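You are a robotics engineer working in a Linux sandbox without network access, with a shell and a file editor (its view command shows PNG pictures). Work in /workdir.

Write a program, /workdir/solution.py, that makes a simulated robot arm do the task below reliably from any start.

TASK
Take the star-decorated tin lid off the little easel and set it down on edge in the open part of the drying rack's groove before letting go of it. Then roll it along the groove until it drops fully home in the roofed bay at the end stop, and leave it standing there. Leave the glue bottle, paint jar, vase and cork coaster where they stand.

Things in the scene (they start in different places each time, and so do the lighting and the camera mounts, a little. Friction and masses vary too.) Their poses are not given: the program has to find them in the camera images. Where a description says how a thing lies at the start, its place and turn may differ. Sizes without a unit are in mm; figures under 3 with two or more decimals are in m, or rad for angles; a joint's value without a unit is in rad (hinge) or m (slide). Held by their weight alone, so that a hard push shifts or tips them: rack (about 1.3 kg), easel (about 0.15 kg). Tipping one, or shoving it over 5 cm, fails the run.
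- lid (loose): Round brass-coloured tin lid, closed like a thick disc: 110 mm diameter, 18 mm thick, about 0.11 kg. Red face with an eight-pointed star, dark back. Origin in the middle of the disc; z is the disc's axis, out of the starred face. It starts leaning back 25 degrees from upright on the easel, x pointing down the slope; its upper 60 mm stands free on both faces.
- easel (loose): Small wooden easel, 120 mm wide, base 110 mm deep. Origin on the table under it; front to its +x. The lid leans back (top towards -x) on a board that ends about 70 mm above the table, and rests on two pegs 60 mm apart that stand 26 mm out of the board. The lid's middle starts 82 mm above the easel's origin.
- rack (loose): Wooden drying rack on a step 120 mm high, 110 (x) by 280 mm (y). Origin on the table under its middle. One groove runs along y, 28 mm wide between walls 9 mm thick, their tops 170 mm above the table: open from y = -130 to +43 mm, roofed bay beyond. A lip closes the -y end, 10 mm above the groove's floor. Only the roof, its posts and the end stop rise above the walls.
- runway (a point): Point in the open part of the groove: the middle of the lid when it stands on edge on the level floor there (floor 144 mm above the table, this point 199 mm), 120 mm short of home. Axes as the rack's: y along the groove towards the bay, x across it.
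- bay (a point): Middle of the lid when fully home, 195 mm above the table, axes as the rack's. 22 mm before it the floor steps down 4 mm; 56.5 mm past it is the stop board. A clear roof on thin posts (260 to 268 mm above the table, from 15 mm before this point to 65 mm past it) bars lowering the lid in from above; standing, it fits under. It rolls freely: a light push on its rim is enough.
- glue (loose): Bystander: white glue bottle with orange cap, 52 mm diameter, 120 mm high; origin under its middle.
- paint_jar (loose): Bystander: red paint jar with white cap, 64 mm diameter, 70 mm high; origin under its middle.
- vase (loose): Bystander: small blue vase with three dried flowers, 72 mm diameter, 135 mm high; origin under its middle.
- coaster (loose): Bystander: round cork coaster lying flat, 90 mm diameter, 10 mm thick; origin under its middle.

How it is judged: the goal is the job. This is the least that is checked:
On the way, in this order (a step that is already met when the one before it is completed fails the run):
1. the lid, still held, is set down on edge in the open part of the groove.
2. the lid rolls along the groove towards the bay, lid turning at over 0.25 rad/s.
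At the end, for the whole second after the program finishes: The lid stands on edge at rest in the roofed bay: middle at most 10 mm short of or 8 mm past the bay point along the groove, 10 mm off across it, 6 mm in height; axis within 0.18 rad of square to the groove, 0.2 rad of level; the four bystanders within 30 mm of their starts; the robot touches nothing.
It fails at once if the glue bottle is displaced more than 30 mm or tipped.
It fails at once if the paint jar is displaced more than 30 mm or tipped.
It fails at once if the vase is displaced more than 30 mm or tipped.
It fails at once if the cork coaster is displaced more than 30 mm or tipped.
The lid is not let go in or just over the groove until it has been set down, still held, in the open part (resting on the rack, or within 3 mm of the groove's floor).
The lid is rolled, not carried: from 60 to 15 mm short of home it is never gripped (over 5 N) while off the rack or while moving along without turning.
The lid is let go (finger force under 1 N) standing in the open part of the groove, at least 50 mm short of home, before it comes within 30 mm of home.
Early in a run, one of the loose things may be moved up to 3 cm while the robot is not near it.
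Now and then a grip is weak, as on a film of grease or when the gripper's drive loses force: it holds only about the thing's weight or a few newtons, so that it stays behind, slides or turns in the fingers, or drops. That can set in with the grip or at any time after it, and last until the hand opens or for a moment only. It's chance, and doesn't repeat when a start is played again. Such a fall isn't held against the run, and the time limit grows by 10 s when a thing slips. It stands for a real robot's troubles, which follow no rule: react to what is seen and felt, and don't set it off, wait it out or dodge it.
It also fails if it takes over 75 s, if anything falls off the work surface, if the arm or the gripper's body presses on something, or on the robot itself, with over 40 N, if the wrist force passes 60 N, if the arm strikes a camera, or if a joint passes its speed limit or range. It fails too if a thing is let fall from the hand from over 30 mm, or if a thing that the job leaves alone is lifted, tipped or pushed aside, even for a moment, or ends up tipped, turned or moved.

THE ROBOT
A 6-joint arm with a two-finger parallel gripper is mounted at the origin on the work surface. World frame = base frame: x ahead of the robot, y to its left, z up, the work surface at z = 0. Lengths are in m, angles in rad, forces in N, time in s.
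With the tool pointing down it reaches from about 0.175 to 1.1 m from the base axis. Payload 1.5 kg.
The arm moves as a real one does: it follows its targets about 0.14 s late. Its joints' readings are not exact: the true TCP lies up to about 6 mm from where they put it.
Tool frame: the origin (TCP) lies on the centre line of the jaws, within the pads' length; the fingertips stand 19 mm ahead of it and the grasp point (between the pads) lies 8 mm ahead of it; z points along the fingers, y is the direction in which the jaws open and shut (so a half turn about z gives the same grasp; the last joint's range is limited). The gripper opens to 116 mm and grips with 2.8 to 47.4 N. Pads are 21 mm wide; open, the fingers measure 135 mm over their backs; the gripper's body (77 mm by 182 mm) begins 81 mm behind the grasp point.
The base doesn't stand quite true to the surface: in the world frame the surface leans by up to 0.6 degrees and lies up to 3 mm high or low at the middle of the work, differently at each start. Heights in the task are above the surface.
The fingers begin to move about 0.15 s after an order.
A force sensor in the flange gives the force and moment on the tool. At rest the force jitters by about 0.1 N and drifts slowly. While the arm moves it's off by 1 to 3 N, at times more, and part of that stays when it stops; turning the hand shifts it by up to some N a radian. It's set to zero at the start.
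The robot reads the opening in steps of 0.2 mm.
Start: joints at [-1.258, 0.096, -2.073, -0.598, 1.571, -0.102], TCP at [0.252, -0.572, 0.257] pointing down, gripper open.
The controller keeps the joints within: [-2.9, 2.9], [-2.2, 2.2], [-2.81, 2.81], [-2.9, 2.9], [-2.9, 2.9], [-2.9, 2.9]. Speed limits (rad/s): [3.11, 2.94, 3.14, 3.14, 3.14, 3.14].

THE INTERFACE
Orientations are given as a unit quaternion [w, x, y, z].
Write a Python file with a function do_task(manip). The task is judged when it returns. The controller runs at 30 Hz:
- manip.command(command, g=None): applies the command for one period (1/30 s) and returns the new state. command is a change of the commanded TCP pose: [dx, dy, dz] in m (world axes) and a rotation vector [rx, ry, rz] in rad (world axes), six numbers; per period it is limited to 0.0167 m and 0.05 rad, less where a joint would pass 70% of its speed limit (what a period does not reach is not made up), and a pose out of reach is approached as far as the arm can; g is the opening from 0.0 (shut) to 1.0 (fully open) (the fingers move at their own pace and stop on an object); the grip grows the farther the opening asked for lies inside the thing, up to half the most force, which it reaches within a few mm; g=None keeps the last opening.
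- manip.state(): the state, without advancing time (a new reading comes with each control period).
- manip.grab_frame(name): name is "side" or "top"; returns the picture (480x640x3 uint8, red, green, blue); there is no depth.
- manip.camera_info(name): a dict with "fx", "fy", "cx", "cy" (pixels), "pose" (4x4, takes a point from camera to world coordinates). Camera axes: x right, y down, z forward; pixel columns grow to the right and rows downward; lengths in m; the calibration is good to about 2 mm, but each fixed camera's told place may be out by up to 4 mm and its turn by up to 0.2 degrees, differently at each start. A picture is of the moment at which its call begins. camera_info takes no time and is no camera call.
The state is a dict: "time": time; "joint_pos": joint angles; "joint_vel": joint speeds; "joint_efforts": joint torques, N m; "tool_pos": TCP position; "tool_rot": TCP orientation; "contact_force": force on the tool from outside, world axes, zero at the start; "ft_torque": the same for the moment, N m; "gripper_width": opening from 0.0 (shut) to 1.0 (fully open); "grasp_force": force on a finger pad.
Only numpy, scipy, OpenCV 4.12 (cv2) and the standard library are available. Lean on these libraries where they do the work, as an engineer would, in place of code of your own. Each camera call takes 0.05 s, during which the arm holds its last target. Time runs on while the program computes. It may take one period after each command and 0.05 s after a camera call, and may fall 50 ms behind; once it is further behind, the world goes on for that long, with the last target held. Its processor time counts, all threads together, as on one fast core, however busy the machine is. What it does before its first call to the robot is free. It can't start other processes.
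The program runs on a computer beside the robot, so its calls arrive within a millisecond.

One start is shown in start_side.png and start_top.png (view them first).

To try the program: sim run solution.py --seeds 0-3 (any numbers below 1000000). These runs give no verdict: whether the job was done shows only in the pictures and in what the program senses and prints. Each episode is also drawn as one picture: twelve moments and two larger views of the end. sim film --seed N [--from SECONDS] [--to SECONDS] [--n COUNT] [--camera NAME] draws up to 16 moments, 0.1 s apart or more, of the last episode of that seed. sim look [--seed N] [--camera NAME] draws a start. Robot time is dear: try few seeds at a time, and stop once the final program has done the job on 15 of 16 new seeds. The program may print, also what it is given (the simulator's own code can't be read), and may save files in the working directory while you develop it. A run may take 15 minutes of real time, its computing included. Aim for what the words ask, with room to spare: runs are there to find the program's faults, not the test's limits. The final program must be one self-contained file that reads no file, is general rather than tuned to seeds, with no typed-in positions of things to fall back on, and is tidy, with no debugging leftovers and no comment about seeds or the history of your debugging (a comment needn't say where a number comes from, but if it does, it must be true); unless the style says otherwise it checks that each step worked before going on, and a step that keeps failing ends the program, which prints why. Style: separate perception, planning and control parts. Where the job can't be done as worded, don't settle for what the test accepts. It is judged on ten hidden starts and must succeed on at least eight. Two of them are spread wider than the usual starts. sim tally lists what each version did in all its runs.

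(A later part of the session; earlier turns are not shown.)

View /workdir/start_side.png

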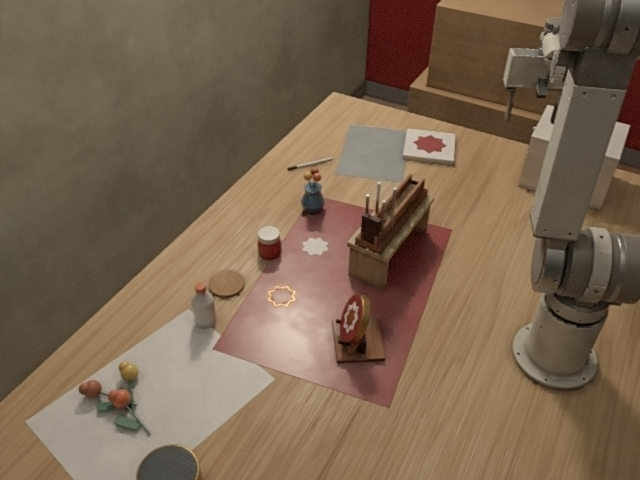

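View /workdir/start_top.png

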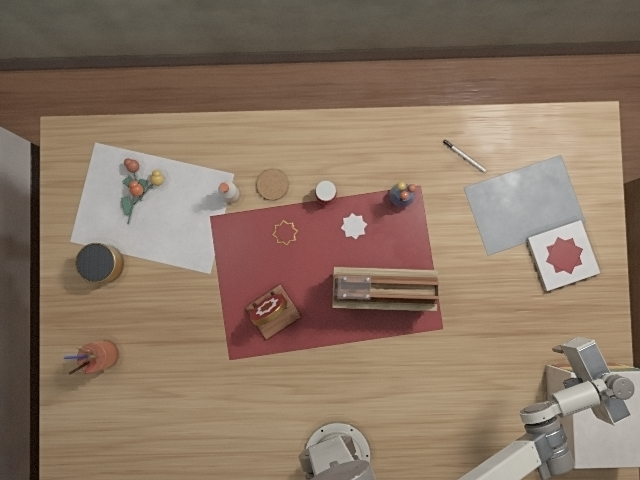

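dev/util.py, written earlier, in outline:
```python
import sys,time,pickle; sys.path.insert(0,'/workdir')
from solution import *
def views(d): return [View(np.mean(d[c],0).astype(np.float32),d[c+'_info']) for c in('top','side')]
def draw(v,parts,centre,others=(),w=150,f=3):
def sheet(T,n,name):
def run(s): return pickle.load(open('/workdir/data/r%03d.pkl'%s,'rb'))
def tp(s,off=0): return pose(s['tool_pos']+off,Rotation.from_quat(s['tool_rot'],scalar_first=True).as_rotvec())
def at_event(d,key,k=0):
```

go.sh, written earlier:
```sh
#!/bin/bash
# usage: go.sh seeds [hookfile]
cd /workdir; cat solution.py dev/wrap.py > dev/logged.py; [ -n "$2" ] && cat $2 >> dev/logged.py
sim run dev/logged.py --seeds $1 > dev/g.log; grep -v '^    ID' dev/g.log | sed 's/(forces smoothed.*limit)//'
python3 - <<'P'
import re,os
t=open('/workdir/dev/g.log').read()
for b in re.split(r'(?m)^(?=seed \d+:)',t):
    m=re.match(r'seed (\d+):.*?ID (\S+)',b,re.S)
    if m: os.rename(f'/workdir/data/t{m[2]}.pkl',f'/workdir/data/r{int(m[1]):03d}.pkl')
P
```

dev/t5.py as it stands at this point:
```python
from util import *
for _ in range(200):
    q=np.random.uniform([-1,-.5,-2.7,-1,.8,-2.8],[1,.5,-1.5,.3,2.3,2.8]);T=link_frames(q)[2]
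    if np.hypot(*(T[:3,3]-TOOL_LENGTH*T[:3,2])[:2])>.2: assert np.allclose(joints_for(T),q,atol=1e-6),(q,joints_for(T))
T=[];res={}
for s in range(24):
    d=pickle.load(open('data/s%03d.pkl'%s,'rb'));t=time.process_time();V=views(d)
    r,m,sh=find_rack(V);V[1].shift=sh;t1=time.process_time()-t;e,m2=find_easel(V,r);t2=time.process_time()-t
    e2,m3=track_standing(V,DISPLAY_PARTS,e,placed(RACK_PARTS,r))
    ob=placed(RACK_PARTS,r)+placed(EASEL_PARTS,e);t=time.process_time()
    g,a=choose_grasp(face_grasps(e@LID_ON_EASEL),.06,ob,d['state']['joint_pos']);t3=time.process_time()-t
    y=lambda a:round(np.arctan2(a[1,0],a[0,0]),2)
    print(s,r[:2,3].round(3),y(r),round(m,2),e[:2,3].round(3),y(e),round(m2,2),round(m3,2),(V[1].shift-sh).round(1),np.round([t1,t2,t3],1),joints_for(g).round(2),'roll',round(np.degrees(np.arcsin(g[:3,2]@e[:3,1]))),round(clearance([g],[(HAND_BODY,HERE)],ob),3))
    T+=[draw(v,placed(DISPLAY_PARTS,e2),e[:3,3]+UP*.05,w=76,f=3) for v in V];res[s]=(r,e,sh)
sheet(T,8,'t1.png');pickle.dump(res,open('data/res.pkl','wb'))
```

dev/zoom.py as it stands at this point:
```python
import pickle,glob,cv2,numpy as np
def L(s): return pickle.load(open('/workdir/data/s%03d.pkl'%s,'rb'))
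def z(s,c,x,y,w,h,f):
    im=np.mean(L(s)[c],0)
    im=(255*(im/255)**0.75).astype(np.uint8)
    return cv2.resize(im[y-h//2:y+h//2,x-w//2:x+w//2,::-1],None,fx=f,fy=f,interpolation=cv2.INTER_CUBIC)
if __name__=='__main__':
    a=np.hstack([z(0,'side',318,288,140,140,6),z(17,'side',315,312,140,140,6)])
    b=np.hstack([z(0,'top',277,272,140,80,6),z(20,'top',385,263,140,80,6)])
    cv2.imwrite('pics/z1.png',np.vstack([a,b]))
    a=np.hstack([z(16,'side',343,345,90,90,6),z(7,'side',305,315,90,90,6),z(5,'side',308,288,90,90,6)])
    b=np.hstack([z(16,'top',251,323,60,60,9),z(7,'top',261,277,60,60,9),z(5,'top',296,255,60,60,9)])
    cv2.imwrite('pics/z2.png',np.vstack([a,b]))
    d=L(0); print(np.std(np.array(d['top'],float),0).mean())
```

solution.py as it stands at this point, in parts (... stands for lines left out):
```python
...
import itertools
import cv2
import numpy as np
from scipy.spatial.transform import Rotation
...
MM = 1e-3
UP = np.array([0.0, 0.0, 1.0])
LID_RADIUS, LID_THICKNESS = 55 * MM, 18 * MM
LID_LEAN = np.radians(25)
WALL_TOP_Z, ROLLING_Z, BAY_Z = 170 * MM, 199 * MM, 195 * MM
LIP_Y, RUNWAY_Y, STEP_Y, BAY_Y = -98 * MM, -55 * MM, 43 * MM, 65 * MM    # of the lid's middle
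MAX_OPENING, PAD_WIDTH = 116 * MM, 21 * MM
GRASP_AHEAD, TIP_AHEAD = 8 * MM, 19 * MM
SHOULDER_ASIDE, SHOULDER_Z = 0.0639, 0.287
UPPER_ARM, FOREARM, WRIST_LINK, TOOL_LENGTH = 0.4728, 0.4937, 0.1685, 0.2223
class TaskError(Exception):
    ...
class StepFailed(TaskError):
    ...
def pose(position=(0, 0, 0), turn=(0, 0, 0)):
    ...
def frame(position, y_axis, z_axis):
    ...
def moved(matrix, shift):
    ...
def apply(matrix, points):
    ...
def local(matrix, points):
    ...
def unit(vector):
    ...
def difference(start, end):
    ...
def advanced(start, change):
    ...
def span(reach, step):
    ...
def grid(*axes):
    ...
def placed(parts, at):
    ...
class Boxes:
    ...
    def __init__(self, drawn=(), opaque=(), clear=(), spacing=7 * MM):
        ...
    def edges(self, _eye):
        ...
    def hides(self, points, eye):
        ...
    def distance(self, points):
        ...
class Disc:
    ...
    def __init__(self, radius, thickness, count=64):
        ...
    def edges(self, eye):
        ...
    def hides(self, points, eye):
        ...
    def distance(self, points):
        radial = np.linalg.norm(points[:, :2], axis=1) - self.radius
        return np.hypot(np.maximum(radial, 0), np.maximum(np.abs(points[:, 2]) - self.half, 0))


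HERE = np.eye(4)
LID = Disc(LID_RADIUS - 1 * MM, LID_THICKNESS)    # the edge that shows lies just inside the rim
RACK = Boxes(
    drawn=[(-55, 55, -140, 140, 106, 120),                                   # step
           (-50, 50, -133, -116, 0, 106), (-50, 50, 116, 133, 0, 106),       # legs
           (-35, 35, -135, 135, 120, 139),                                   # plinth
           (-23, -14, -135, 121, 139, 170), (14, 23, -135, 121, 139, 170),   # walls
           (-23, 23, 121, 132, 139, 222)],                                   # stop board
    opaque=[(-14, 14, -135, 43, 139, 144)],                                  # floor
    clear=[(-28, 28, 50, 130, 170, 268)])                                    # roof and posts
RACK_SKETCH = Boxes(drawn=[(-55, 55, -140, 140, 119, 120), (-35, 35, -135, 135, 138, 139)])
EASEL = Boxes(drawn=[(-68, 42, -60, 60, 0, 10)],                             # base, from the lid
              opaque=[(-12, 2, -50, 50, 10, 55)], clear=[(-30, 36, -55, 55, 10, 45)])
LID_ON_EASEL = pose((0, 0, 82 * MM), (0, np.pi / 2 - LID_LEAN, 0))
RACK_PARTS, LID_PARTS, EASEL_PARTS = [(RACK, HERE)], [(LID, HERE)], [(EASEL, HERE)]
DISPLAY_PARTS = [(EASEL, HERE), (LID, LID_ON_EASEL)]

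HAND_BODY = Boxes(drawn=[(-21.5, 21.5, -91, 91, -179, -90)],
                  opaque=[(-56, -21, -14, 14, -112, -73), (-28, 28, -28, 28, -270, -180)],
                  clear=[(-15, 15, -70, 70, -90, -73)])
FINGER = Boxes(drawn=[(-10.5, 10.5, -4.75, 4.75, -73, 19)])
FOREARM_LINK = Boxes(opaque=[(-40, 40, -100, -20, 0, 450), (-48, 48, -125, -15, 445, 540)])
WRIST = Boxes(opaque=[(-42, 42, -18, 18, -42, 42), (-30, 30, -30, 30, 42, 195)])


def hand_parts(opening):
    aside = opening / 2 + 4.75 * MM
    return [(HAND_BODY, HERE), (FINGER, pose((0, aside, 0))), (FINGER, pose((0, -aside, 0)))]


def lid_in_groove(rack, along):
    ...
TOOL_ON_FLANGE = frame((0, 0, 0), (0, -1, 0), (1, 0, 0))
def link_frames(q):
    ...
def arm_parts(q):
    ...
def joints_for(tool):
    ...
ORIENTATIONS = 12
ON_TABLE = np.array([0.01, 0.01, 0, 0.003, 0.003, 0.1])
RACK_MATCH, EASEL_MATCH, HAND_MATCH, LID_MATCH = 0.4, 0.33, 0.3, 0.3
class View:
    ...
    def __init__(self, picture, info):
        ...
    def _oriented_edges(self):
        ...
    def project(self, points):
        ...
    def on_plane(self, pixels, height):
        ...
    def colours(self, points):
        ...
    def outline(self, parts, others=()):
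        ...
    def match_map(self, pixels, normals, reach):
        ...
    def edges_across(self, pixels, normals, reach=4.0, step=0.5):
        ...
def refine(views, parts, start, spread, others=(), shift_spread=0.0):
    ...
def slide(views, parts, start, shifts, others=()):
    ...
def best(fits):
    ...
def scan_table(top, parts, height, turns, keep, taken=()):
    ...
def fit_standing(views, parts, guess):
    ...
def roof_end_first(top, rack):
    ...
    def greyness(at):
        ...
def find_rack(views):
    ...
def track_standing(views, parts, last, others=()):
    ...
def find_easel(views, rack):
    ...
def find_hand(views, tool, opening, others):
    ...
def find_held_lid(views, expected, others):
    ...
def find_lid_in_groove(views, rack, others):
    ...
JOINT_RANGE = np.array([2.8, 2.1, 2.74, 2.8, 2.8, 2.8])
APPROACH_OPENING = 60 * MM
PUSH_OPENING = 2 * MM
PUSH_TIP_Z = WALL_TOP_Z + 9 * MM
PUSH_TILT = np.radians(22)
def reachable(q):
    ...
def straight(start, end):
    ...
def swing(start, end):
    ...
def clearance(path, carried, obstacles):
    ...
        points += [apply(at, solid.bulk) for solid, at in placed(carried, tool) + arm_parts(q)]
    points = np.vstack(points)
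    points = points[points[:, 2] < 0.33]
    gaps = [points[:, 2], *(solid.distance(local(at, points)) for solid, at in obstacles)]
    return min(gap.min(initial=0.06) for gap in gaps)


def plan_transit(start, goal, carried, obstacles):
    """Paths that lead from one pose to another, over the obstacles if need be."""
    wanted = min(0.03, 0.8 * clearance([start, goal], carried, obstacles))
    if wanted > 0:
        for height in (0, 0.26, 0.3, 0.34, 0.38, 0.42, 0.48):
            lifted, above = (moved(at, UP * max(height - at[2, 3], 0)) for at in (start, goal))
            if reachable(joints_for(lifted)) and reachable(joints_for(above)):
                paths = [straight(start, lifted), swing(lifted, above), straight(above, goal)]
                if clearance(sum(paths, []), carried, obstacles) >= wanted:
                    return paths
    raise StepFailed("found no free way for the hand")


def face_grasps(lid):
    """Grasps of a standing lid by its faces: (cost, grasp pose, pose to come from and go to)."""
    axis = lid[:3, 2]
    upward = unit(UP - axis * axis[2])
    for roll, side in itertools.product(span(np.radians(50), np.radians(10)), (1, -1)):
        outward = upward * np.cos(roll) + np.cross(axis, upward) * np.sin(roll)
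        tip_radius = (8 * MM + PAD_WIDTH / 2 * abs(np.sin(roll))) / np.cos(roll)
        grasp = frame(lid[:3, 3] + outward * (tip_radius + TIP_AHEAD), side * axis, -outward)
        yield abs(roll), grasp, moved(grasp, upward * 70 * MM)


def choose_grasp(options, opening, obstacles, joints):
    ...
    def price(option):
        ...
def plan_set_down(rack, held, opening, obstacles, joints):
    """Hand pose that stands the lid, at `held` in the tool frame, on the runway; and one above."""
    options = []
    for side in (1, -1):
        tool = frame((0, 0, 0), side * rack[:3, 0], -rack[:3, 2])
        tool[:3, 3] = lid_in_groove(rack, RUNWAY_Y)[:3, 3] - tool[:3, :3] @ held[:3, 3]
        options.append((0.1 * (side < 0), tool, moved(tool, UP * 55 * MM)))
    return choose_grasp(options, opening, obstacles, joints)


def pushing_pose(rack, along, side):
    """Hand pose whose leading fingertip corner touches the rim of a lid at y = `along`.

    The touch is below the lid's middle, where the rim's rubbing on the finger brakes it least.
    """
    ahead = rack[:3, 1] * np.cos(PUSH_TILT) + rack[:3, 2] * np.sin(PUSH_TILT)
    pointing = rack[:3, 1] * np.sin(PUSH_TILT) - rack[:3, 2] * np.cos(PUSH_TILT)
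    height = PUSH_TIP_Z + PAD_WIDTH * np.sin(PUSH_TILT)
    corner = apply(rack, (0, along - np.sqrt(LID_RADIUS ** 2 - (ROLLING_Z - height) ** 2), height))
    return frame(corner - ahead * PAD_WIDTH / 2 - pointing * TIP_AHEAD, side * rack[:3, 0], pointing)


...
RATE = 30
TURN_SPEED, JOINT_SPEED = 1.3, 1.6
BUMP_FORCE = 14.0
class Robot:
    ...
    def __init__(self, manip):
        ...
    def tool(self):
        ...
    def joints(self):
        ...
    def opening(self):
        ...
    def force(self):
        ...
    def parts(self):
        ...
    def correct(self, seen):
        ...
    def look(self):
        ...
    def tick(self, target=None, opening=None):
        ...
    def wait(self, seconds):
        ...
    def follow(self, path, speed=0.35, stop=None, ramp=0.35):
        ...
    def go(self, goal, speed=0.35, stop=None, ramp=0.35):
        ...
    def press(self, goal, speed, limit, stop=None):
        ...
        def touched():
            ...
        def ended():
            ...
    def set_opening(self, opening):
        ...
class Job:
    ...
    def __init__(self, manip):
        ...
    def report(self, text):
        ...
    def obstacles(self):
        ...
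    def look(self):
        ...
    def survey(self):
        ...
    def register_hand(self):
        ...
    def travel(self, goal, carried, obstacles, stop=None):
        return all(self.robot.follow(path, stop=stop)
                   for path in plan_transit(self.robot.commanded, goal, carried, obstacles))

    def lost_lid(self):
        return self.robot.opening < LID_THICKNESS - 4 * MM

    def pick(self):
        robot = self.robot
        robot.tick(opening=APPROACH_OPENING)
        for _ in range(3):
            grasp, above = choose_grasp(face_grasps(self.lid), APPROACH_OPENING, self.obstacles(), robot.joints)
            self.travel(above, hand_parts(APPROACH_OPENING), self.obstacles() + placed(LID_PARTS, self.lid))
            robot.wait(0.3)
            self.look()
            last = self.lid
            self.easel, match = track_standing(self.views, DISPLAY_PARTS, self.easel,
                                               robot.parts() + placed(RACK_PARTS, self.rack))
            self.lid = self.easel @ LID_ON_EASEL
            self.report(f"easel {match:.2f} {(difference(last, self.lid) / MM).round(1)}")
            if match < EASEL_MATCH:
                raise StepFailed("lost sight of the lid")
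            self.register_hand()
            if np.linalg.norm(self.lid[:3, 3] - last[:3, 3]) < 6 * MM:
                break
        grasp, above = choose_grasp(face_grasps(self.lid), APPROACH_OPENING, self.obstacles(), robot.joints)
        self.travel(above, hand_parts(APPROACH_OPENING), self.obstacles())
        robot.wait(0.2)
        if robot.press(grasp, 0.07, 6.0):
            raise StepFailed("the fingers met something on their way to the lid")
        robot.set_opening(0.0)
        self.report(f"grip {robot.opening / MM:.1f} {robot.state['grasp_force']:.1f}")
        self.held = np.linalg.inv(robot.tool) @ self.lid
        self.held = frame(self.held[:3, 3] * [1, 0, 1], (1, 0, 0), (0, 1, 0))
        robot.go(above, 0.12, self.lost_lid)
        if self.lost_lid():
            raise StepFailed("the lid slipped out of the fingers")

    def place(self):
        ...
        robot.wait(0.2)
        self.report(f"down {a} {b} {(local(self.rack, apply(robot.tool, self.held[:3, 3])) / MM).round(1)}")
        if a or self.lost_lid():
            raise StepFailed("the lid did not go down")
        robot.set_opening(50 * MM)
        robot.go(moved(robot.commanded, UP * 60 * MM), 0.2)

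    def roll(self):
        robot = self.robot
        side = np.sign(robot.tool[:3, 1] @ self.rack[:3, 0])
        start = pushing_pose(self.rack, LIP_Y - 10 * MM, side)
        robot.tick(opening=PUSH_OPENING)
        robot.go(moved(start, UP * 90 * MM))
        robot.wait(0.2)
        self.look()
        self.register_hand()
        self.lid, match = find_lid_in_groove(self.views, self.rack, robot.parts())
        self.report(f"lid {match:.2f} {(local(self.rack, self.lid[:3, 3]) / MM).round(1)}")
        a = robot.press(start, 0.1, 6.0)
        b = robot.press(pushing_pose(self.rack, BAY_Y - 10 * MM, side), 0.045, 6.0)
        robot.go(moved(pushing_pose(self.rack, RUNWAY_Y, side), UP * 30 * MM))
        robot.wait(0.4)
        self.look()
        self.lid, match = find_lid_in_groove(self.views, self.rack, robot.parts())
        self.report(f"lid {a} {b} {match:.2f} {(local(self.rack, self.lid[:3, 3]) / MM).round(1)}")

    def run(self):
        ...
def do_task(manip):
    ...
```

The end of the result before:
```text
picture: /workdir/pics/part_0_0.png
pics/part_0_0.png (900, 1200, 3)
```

```bash
cd /workdir; python3 - <<'E'
s=open('solution.py').read()
a=s.index("def plan_transit");b=s.index("def face_grasps")
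s=s[:a]+'''def plan_transit(start, goal, carried, obstacles):
    """Paths that lead from one pose to another, over the obstacles if need be."""
    at_ends = min(0.8 * clearance([start, goal], carried, obstacles), 0.02)
    for wanted, height in itertools.product((0.04, at_ends), (0, 0.26, 0.3, 0.34, 0.38, 0.42, 0.48)):
        lifted, above = (moved(at, UP * max(height - at[2, 3], 0)) for at in (start, goal))
        if at_ends >= 0 and reachable(joints_for(lifted)) and reachable(joints_for(above)):
            rise, across, sink = straight(start, lifted), swing(lifted, above), straight(above, goal)
            if (clearance(across, carried, obstacles) >= wanted
                    and clearance(rise + sink, carried, obstacles) >= at_ends):
                return rise, across, sink
    raise StepFailed("found no free way for the hand")


'''+s[b:]
s=s.replace("options.append((0.1 * (side < 0), tool, moved(tool, UP * 55 * MM)))","options.append((0, tool, moved(tool, UP * 70 * MM)))")
s=s.replace('''def pushing_pose(''','''def showing_pose(tool, held, eye):
    """The hand pose turned about the vertical just enough for the eye to see a face of the lid."""
    lid = tool @ held
    sight = unit(eye - lid[:3, 3])
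    for turn in sorted(span(1.0, 0.05), key=abs):
        turned = advanced(lid, np.r_[0, 0, 0, UP * turn])
        result = turned @ np.linalg.inv(held)
        if abs(turned[:3, 2] @ sight) > 0.3 and reachable(joints_for(result)):
            return result
    return tool


def pushing_pose(''')
a=s.index("    def pick(self)");b=s.index("    def roll(self)")
s=s[:a]+'''    def track_rack(self, others):
        last = self.rack
        rack, match = track_standing(self.views, RACK_PARTS, self.rack, others)
        self.report(f"rack {match:.2f} {(difference(last, rack) / MM).round(1)}")
        if match < RACK_MATCH:
            raise StepFailed("lost sight of the rack")
        self.rack = rack

    def pick(self):
        robot = self.robot
        robot.tick(opening=APPROACH_OPENING)
        for _ in range(3):
            grasp, above = choose_grasp(face_grasps(self.lid), APPROACH_OPENING, self.obstacles(), robot.joints)
            self.travel(moved(above, UP * 30 * MM), hand_parts(APPROACH_OPENING), self.obstacles() + placed(LID_PARTS, self.lid))
            robot.wait(0.3)
            self.look()
            self.track_rack(robot.parts())
            last = self.lid
            self.easel, match = track_standing(self.views, DISPLAY_PARTS, self.easel,
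                                               robot.parts() + placed(RACK_PARTS, self.rack))
            self.lid = self.easel @ LID_ON_EASEL
            self.report(f"easel {match:.2f} {(difference(last, self.lid) / MM).round(1)}")
            if match < EASEL_MATCH:
                raise StepFailed("lost sight of the lid")
            self.register_hand()
            if np.linalg.norm(self.lid[:3, 3] - last[:3, 3]) < 6 * MM:
                break
        grasp, above = choose_grasp(face_grasps(self.lid), APPROACH_OPENING, self.obstacles(), robot.joints)
        robot.follow(swing(robot.commanded, above))
        robot.wait(0.2)
        if robot.press(grasp, 0.07, 6.0):
            raise StepFailed("the fingers met something on their way to the lid")
        robot.set_opening(0.0)
        self.report(f"grip {robot.opening / MM:.1f} {robot.state['grasp_force']:.1f}")
        self.held = np.linalg.inv(robot.tool) @ self.lid
        self.held = frame(self.held[:3, 3] * [1, 0, 1], (1, 0, 0), (0, 1, 0))
        robot.go(above, 0.12, self.lost_lid)
        if self.lost_lid():
            raise StepFailed("the lid slipped out of the fingers")

    def place(self):
        robot = self.robot
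        carried = hand_parts(LID_THICKNESS) + [(LID, self.held)]
        down, above = plan_set_down(self.rack, self.held, LID_THICKNESS, self.obstacles(), robot.joints)
        self.travel(showing_pose(above, self.held, self.views[1].pose[:3, 3]), carried, self.obstacles(), self.lost_lid)
        robot.wait(0.3)
        if self.lost_lid():
            raise StepFailed("the lid slipped out of the fingers")
        self.look()
        self.track_rack(robot.parts() + [(LID, robot.tool @ self.held)])
        self.register_hand()
        lid, match = find_held_lid(self.views, robot.tool @ self.held, robot.parts())
        held = np.linalg.inv(robot.tool) @ lid
        self.report(f"held {match:.2f} {(self.held[:3, 3] / MM).round(1)} {(held[:3, 3] / MM).round(1)}")
        self.held = moved(self.held, held[:3, 3] - self.held[:3, 3])
        down, above = plan_set_down(self.rack, self.held, LID_THICKNESS, self.obstacles(), robot.joints)
        robot.go(moved(down, UP * 38 * MM), 0.1)
        robot.wait(0.3)
        a = robot.press(moved(down, UP * 7 * MM), 0.025, 3.0, self.lost_lid)
        b = a or robot.press(moved(down, -UP * 10 * MM), 0.008, 2.0, self.lost_lid)
        robot.wait(0.2)
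        self.report(f"down {a} {b} {(local(self.rack, apply(robot.tool, self.held[:3, 3])) / MM).round(1)}")
        if a or self.lost_lid():
            raise StepFailed("the lid did not go down")
        robot.set_opening(50 * MM)
        robot.go(moved(robot.commanded, UP * 60 * MM), 0.2)

'''+s[b:]
s=s.replace("(-56, -21, -14, 14, -112, -73)","(-59, -21, -15, 15, -112, -73)")
open('solution.py','w').write(s)
E
cat > dev/hook_roll.py <<'E'
def _hook(s,g):
    if s.job.robot.opening<.004 and s.g>0.005 and s.g<0.03 and len(s.log)%6==0:
        c=np.array([l[1] for l in s.log[-3:]])
        if np.all(np.abs(np.linalg.norm(c[:,:2],axis=1)-.0015)<.0003) and np.abs(c[:,2]).max()<1e-4: s.grab_frame('side')
    return g
E
dev/go.sh 1-6 dev/hook_roll.py
```

```text
seed 1: ran (29.42 s, 1.78 s of it while the program computed)
  peaks : {'wrist_N': 4.36, 'joint_speed': 0.35}
  printed:
      0.2 s  rack at [ 0.537 -0.121] 0.63, easel at [0.629 0.22 ] 0.50
      5.9 s  rack 0.55 [ 23.  -10.2  -0.   -1.2   1.9   0.2]
      5.9 s  easel 0.48 [ 0.3 -0.  -0.  -0.2  0.8 -5.5]
      5.9 s  hand [-6.2  6.1 -3.2] 0.51 shift [ 0.1 -2.5]
      8.8 s  grip 18.0 23.5
     13.4 s  rack 0.57 [-0.1  0.4 -0.   0.7  0.4  1.2]
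     13.4 s  hand [-4.3  6.7 -4. ] 0.49 shift [-0.3 -2.7]
     13.4 s  held 0.44 [-0.3 -0.  28.2] [-1.3 -0.1 33.5]
     18.1 s  down False True [  0.5 -55.8 194.3]
     20.5 s  hand [-4.7  4.  -8.1] 0.53 shift [-0.4 -2.7]
     20.5 s  lid 0.51 [  0.2 -51.2 198.8]
     28.1 s  lid False False 0.46 [ -2.9  65.8 195. ]
seed 2: ran (26.69 s, 1.77 s of it while the program computed)
  peaks : {'wrist_N': 3.24, 'joint_speed': 0.49}
  printed:
      0.2 s  rack at [0.594 0.213] 0.59, easel at [ 0.467 -0.084] 0.51
      4.5 s  rack 0.58 [14.8 10.   0.  -0.6  0.2  0.7]
      4.5 s  easel 0.51 [ 0.5  0.3  0.   0.6 -2.3  2.2]
      4.5 s  hand [ 2.1 -1.4  0.6] 0.64 shift [-0.6  1.4]
      7.4 s  grip 18.0 23.7
     11.4 s  rack 0.55 [-0.1 -0.  -0.   0.5 -0.8 -0.8]
     11.4 s  hand [ 2.5 -0.2 -1.3] 0.52 shift [-0.6  0.8]
     11.4 s  held 0.37 [ 0.  0. 39.] [ 4.2 -0.  36.5]
     15.3 s  down False True [  0.7 -55.2 201.5]
     17.8 s  hand [ 3.4 -0.5 -0.6] 0.57 shift [-0.5  0.9]
     17.8 s  lid 0.47 [  0.3 -53.5 199. ]
     25.3 s  lid False False 0.50 [  4.5  64.9 195.2]
seed 3: ran (30.69 s, 1.86 s of it while the program computed)
  peaks : {'wrist_N': 3.71, 'joint_speed': 0.35}
  printed:
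      0.2 s  rack at [ 0.527 -0.244] 0.55, easel at [0.544 0.139] 0.52
      6.3 s  rack 0.54 [21.  -8.2 -0.  -2.6 -0.5  0.8]
      6.3 s  easel 0.54 [ 0.3 -0.5  0.  -1.7 -4.8  7.3]
      6.3 s  hand [-0.5 -2.1 -2. ] 0.52 shift [0.3 0.2]
      9.2 s  grip 18.0 23.7
     14.7 s  rack 0.53 [ 0.1  0.1  0.  -0.4 -1.3 -2.6]
     14.7 s  hand [ 1.7 -2.2  0.5] 0.49 shift [ 0.2 -0.1]
     14.7 s  held 0.50 [ 0.2 -0.  27.6] [ 3.2  0.1 32.6]
     19.2 s  down False True [  0.7 -55.8 196. ]
     21.7 s  hand [ 1.  -2.8  0.7] 0.61 shift [0.1 0.1]
     21.7 s  lid 0.42 [ -1.6 -52.7 198.9]
     29.3 s  lid False False 0.39 [ -0.8  64.8 194.9]
seed 4: ran (26.77 s, 1.94 s of it while the program computed)
  peaks : {'wrist_N': 4.03, 'joint_speed': 0.37}
  printed:
      0.2 s  rack at [0.65  0.191] 0.54, easel at [ 0.468 -0.187] 0.51
      4.4 s  rack 0.57 [17.9 -9.3  0.  -3.8 -1.3 -3.9]
      4.4 s  easel 0.55 [-0.4  0.2 -0.  -0.9  0.  -6.5]
      4.4 s  hand [-2.3  4.  -3.1] 0.57 shift [ 1.4 -0.8]
      7.3 s  grip 18.0 23.6
     10.9 s  rack 0.50 [ 0.2 -0.2  0.  -0.7 -0.  -1.5]
     10.9 s  hand [-0.6  2.3 -5.2] 0.45 shift [ 1.8 -0.4]
     10.9 s  held 0.39 [-0.3  0.  32.3] [ 0.4  0.1 30.2]
     15.2 s  down False True [  0.9 -55.2 198.5]
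     17.7 s  hand [ 0.1  2.7 -4.5] 0.43 shift [ 1.9 -0.5]
     17.7 s  lid 0.49 [  0.2 -53.5 198.7]
     25.3 s  lid False False 0.38 [ -0.6  67.3 194.8]
seed 5: ran (29.37 s, 1.49 s of it while the program computed)
  peaks : {'wrist_N': 4.74, 'joint_speed': 0.34}
  printed:
      0.2 s  rack at [ 0.477 -0.265] 0.58, easel at [0.588 0.083] 0.55
      6.0 s  rack 0.59 [-25.9  11.3   0.   -1.3  -1.4   1.1]
      6.0 s  easel 0.51 [-0.2  0.7 -0.  -0.6 -0.9  7.5]
      6.0 s  hand [-2.5 -0.  -2. ] 0.56 shift [-0.6  0.9]
      8.7 s  grip 18.0 23.6
     13.5 s  rack 0.55 [ 0.3  0.1  0.   0.2 -1.4 -2.1]
     13.5 s  hand [-0.4  1.6 -1. ] 0.50 shift [-0.4  0.8]
     13.5 s  held 0.41 [-0.1 -0.  27.9] [-0.6 -0.3 28.4]
     18.0 s  down False True [  0.9 -55.9 196.7]
     20.5 s  hand [ 0.9 -0.5 -3.3] 0.47 shift [-0.3  0.9]
     20.5 s  lid 0.51 [ -0.  -53.9 198.9]
     28.0 s  lid False False 0.50 [ -0.3  63.1 194.9]
seed 6: ran (26.6 s, 1.68 s of it while the program computed)
  peaks : {'wrist_N': 3.93, 'joint_speed': 0.33}
  printed:
      0.2 s  rack at [0.511 0.191] 0.58, easel at [ 0.517 -0.201] 0.52
      4.3 s  rack 0.51 [23.3 -2.3 -0.   2.1 -2.6  1.5]
      4.3 s  easel 0.50 [ 0.  -0.3  0.  -1.  -0.1  2. ]
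      4.3 s  hand [-4.4 -0.3 -1.1] 0.54 shift [-1.  -0.7]
      7.2 s  grip 18.0 23.7
     11.1 s  rack 0.52 [ 0.8 -0.1  0.   1.1 -2.6 -0.8]
     11.1 s  hand [-1.8 -0.1 -2.8] 0.46 shift [-0.9 -0.9]
     11.1 s  held 0.45 [-0.4  0.  27.7] [ 0.9  0.2 26.6]
     15.3 s  down False True [  0.8 -55.3 199.6]
     17.7 s  hand [-2.  -0.5 -2. ] 0.52 shift [-1.  -0.7]
     17.7 s  lid 0.52 [  0.2 -54.9 198.8]
     25.2 s  lid False False 0.39 [  2.1  67.6 195.1]
seed 1 drawn, picture: /workdir/pics/film_59_1.png
seed 2 drawn, picture: /workdir/pics/film_59_2.png
seed 3 drawn, picture: /workdir/pics/film_59_3.png
seed 4 drawn, picture: /workdir/pics/film_59_4.png
seed 5 drawn, picture: /workdir/pics/film_59_5.png
seed 6 drawn, picture: /workdir/pics/film_59_6.png
6 run
```

```bash
cd /workdir; cat > dev/t7.py <<'E'
from util import *
T=[]
for s in map(int,sys.argv[1:]):
    d=run(s);ev=[x for x in d['ev'] if x[1].startswith('lid')];e=ev[0][2];rack=e['rack'];out=[]
    for st,c,f in d['shots'][e['n']:ev[1][2]['n']-4]:
        v=View(f.astype(np.float32),d['info']['side']);v.shift=e['shift']
        oth=placed(hand_parts(.002),tp(st,e['offset']))
        L,m=find_lid_in_groove([v],rack,oth);p=local(rack,L[:3,3])
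        sg=np.sign(local(rack,v.pose[:3,3])[0]);a=np.arange(128)*2*np.pi/128
        z=0
        for r in(.024,.028,.032):
            col=v.colours(apply(rack,np.c_[a*0+p[0]+sg*.009,p[1]+r*np.sin(a),p[2]+r*np.cos(a)]))[:,2];z=z+(col*np.exp(8j*a)).mean()
        out.append((p[1]*1000,np.angle(z),abs(z),local(rack,tp(st,e['offset'])[:3,3])[1]*1000+68))
    o=np.array(out);o[:,1]=np.unwrap(o[:,1])/8*55;o[:,1]+=o[0,0]-o[0,1];print(s);print(o.T.round(0).astype(int))
E
python3 dev/t7.py 1 2 3 4 5 6
cat > dev/t8.py <<'E'
from util import *
import solution as S
C=[]
for s in range(1,7):
  d=run(s)
  for k in range(3): V,e,tool,rob=at_event(d,'hand',k);C.append((V,tool,rob[:2]+placed(RACK_PARTS,e['rack'])+([(LID,tool@e['held'])] if k==1 else []),[.06,.018,.002][k]))
def mk(g,w):
    h=w*500
    return [(Boxes([(-g['x'],g['x'],-g['y'],g['y'],g['z0'],g['z1']),(-g['fx'],g['fx'],h+g['fi'],h+g['fo'],-73,g['t']),(-g['fx'],g['fx'],-h-g['fo'],-h-g['fi'],-73,g['t'])],[(-59,-21,-15,15,-112,-73),(-28,28,-28,28,-270,-180)]),HERE)]
p=dict(x=21.5,y=91,z0=-179,z1=-90,fx=10.5,fi=0,fo=9.5,t=19)
def ev(p):
    R=[refine(V,mk(p,w),t,[.01]*3+[.001]*3,o) for V,t,o,w in C];return np.mean([r[1] for r in R]),R
for it in range(2):
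    for n in p:
        ds=[-3,-2,-1,0,1,2,3];v=[ev({**p,n:p[n]+d})[0] for d in ds];p[n]+=ds[np.argmax(v)];print(n,np.round(v,3))
    print(p)
R=ev(p)[1];print(np.array([(r[0]-c[1])[:3,3]*1000 for r,c in zip(R,C)]).round(1).reshape(-1,9))
sheet([draw(v,placed(mk(p,c[3]),r[0]),apply(r[0],[0,0,-.08]),c[2],w=150) for r,c in list(zip(R,C))[:6] for v in c[0]],4,'t3.png')
E
OMP_NUM_THREADS=1 python3 dev/t8.py
```

View /workdir/pics/t3.png

```text
1
[[ -48  -48  -48  -48  -47  -46  -46  -43  -22  -12   15  -42   11  -39
    46   46   57   70]
 [ -48  -46  -40  -47  -57  -49  -53  -51  -37  -56  -48  -54  -33  -27
   -11  -11   -6    8]
 [   2    1    1    0    1    1    1    2    1    3    2    1    1    1
     2    3    1    1]
 [-107  -98  -89  -80  -71  -62  -54  -44  -36  -27  -18   -9    0    9
    18   27   36   45]]
2
[[ -54  -54  -54  -54  -53  -54  -53  -41  -33  -26  -15    0    8   12
    26   29   36]
 [ -54  -35  -32  -40  -36  -15   -2   15   29   23   24   29   25   44
    31   14   10]
 [   1    0    0    0    1    1    1    0    1    0    0    1    1    1
    10    1    9]
 [-107  -96  -86  -77  -68  -59  -50  -41  -32  -23  -14   -5    3   12
    21   30   39]]
3
[[ -52  -53  -52  -51  -53  -53  -50  -38  -28  -19  -11   -3    5   15
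    22   42   43   67]
 [ -52  -52  -51  -50  -51  -53  -50  -34  -28  -20  -11   -5    6   19
    27   10   -2  -10]
 [   2    2    3    3    4    2    3    2    4    5    1    2    3    4
     5    2    3    1]
 [-109  -99  -89  -80  -71  -62  -54  -44  -35  -27  -18   -9    0    9
    18   27   36   45]]
4
[[ -53  -53  -53  -53  -53  -54  -52  -40  -30  -22  -14   -8    4   14
    24   32   40   50]
 [ -53  -54  -52  -46  -44  -61  -41  -52  -49  -60  -62  -64  -60  -50
   -68  -50  -30   -9]
 [   1    1    0    0    1    1    0    1    1    1    1    0    0    1
     1    5   11   14]
 [-110 -100  -89  -80  -71  -62  -53  -44  -35  -26  -17   -9    1    9
    18   27   36   45]]
5
[[ -48  -48  -48  -48  -49  -47  -41  -30  -13   -5    5    7   16   22
    31   41   55]
 [ -48  -46  -46  -54  -72  -91  -94  -88  -88  -94 -111 -129 -111 -105
   -84  -99 -114]
 [   1    1    1    0    0    1    0    1    0    1    3    3    1    2
     2    0    1]
 [-103  -94  -85  -76  -67  -58  -49  -40  -31  -22  -13   -4    5   14
    23   32   41]]
6
[[ -55  -54  -54  -54  -55  -54  -49  -38  -28  -25  -12   -4    5   13
    24   27   38]
 [ -55  -48  -33  -51  -64  -67  -62  -65  -54  -63  -50  -44  -37  -53
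   -37  -31  -11]
 [   1    1    1    1    1    1    1    1    0    1    0    1    2    1
     1    4    7]
 [-107  -96  -86  -77  -68  -59  -50  -41  -32  -23  -14   -5    4   13
    22   30   39]]
x [0.462 0.49  0.508 0.531 0.529 0.497 0.485]
y [0.483 0.498 0.525 0.531 0.501 0.468 0.454]
z0 [0.502 0.513 0.521 0.531 0.536 0.535 0.526]
z1 [0.512 0.526 0.536 0.536 0.531 0.523 0.511]
fx [0.536 0.541 0.543 0.536 0.529 0.522 0.515]
fi [0.533 0.533 0.537 0.543 0.554 0.562 0.561]
fo [0.511 0.521 0.542 0.562 0.568 0.556 0.532]
t [0.569 0.569 0.569 0.568 0.569 0.568 0.566]
{'x': 21.5, 'y': 91, 'z0': -178, 'z1': -90, 'fx': 9.5, 'fi': 2, 'fo': 10.5, 't': 17}
x [0.499 0.528 0.547 0.569 0.564 0.528 0.506]
y [0.492 0.52  0.56  0.569 0.536 0.491 0.463]
z0 [0.546 0.554 0.564 0.569 0.569 0.56  0.545]
z1 [0.551 0.561 0.568 0.569 0.563 0.554 0.544]
fx [0.554 0.556 0.565 0.569 0.56  0.551 0.535]
fi [0.547 0.552 0.561 0.569 0.568 0.553 0.535]
fo [0.525 0.544 0.563 0.569 0.558 0.535 0.513]
t [0.569 0.569 0.569 0.569 0.569 0.568 0.569]
{'x': 21.5, 'y': 91, 'z0': -178, 'z1': -90, 'fx': 9.5, 'fi': 2, 'fo': 10.5, 't': 14}
[[-0.5  0.2  0.5 -0.2 -0.   0.5  0.8  0.1  0.4]
 [-0.4  0.   0.4  0.5  0.1  0.7 -0.  -0.1  0.5]
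 [-0.   0.3  0.6 -0.   0.   0.5  0.1 -0.   0.8]
 [ 0.1  0.1  0.6  0.5 -0.   0.2  0.2 -0.1  0.6]
 [ 0.1  0.2  0.3  0.1  0.2  0.5 -1.8  2.4  2. ]
 [ 0.1  0.   0.4  0.3  0.1 -1.  -0.2 -0.   1.2]]
```

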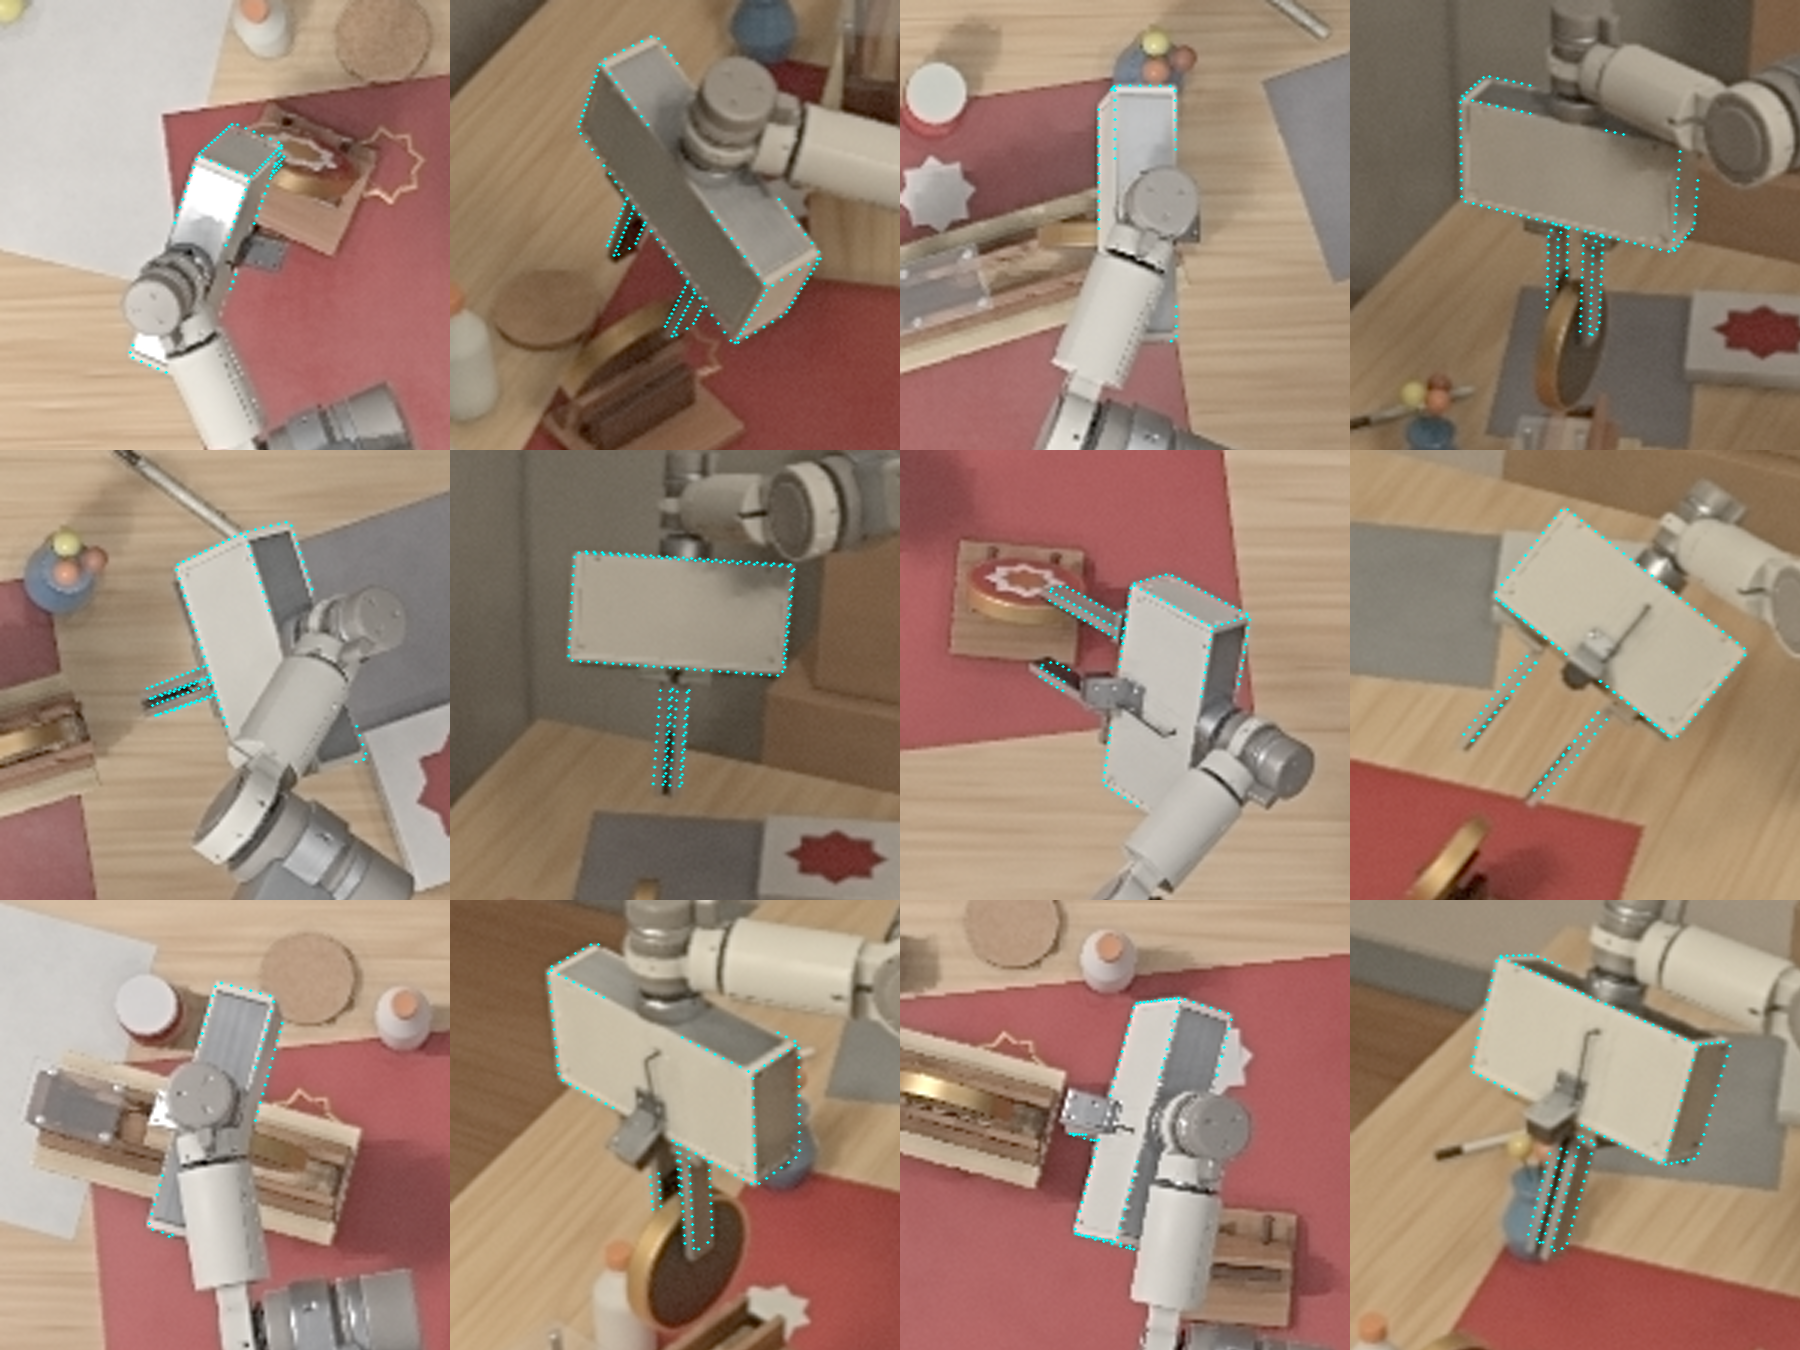

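```bash
cd /workdir; python3 - <<'E'
s=open('solution.py').read()
s=s.replace("(-21.5, 21.5, -91, 91, -179, -90)","(-21.5, 21.5, -91, 91, -178, -90)").replace("(-10.5, 10.5, -4.75, 4.75, -73, 19)","(-10, 10, -4, 4, -73, 19)").replace("opening / 2 + 4.75 * MM","opening / 2 + 6 * MM")
open('solution.py','w').write(s)
E
cat > dev/t9.py <<'E'
from util import *
res=pickle.load(open('data/res.pkl','rb'))
def upright(*secs): return [(Disc(r*MM,(b-a)*MM,32),pose((0,0,(a+b)/2*MM))) for r,a,b in secs]
M=dict(jar=upright((32,0,56),(30,56,70)),glue=upright((26,0,80),(13,100,120)),vase=upright((36,15,40)),coaster=upright((45,0,10)))
def col(top):
    p=cv2.GaussianBlur(top.picture,(0,0),1.5);return p
T=[]
for s in range(24):
    d=pickle.load(open('data/s%03d.pkl'%s,'rb'));V=views(d);r,e,V[1].shift=res[s];top=V[0];t=time.process_time()
    oth=placed(RACK_PARTS,r)+placed(DISPLAY_PARTS,e);o=[];im=top.picture[...,::-1].astype(np.uint8).copy()
    for k,(n,P) in enumerate(M.items()):
        C=scan_table(top,P,.05,[0],6,oth)
        sh=grid(span(.012,.0015),span(.012,.0015),[0])
        F=sorted([refine(V,P,slide(V,P,c,sh,oth)[0],[.005,.005,0,0,0,0],oth) for c in C],key=lambda f:-f[1])
        sec=[f[1] for f in F if np.abs(f[0]-F[0][0]).max()>.02][0]
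        o.append('%s %.2f/%.2f'%(n,F[0][1],sec))
        for p in top.outline(placed(P,F[0][0]))[1]: cv2.circle(im,tuple(p.round().astype(int)),1,[(255,0,0),(0,255,0),(0,255,255),(255,255,0)][k],-1)
    print(s,o,round(time.process_time()-t,2));T.append(im[120:320,150:560])
sheet(T,4,'t9.png')
E
OMP_NUM_THREADS=1 python3 dev/t9.py
```

View /workdir/pics/t9.png

```text
0 ['jar 0.33/0.26', 'glue 0.31/0.18', 'vase 0.27/0.23', 'coaster 0.55/0.23'] 1.27
1 ['jar 0.32/0.19', 'glue 0.19/0.18', 'vase 0.22/0.22', 'coaster 0.40/0.24'] 1.19
2 ['jar 0.39/0.21', 'glue 0.31/0.19', 'vase 0.19/0.17', 'coaster 0.39/0.25'] 1.16
3 ['jar 0.37/0.18', 'glue 0.19/0.17', 'vase 0.19/0.18', 'coaster 0.59/0.20'] 1.2
4 ['jar 0.40/0.19', 'glue 0.36/0.17', 'vase 0.21/0.20', 'coaster 0.38/0.19'] 1.07
5 ['jar 0.35/0.27', 'glue 0.28/0.15', 'vase 0.29/0.22', 'coaster 0.52/0.24'] 1.04
6 ['jar 0.37/0.26', 'glue 0.33/0.18', 'vase 0.24/0.20', 'coaster 0.52/0.22'] 0.97
7 ['jar 0.37/0.20', 'glue 0.35/0.19', 'vase 0.27/0.23', 'coaster 0.45/0.20'] 1.14
8 ['jar 0.38/0.19', 'glue 0.32/0.18', 'vase 0.20/0.20', 'coaster 0.43/0.21'] 1.04
9 ['jar 0.33/0.28', 'glue 0.28/0.18', 'vase 0.29/0.20', 'coaster 0.45/0.28'] 1.04
10 ['jar 0.37/0.23', 'glue 0.26/0.23', 'vase 0.24/0.21', 'coaster 0.51/0.21'] 1.05
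11 ['jar 0.38/0.25', 'glue 0.30/0.16', 'vase 0.23/0.23', 'coaster 0.32/0.21'] 1.08
12 ['jar 0.41/0.24', 'glue 0.34/0.20', 'vase 0.21/0.20', 'coaster 0.44/0.16'] 1.04
13 ['jar 0.38/0.22', 'glue 0.29/0.19', 'vase 0.21/0.19', 'coaster 0.35/0.23'] 1.06
14 ['jar 0.39/0.18', 'glue 0.30/0.20', 'vase 0.24/0.20', 'coaster 0.46/0.21'] 1.07
15 ['jar 0.38/0.22', 'glue 0.35/0.20', 'vase 0.23/0.22', 'coaster 0.45/0.26'] 1.08
16 ['jar 0.37/0.22', 'glue 0.30/0.21', 'vase 0.24/0.21', 'coaster 0.42/0.30'] 1.18
17 ['jar 0.38/0.23', 'glue 0.31/0.19', 'vase 0.19/0.19', 'coaster 0.43/0.25'] 1.16
18 ['jar 0.37/0.21', 'glue 0.36/0.20', 'vase 0.20/0.20', 'coaster 0.53/0.23'] 1.01
19 ['jar 0.39/0.24', 'glue 0.37/0.16', 'vase 0.24/0.23', 'coaster 0.53/0.20'] 1.23
20 ['jar 0.39/0.23', 'glue 0.35/0.19', 'vase 0.23/0.21', 'coaster 0.36/0.25'] 1.21
21 ['jar 0.36/0.20', 'glue 0.24/0.17', 'vase 0.20/0.17', 'coaster 0.45/0.27'] 1.13
22 ['jar 0.41/0.28', 'glue 0.36/0.17', 'vase 0.22/0.20', 'coaster 0.39/0.21'] 1.05
23 ['jar 0.41/0.25', 'glue 0.36/0.18', 'vase 0.26/0.24', 'coaster 0.42/0.30'] 1.13
```

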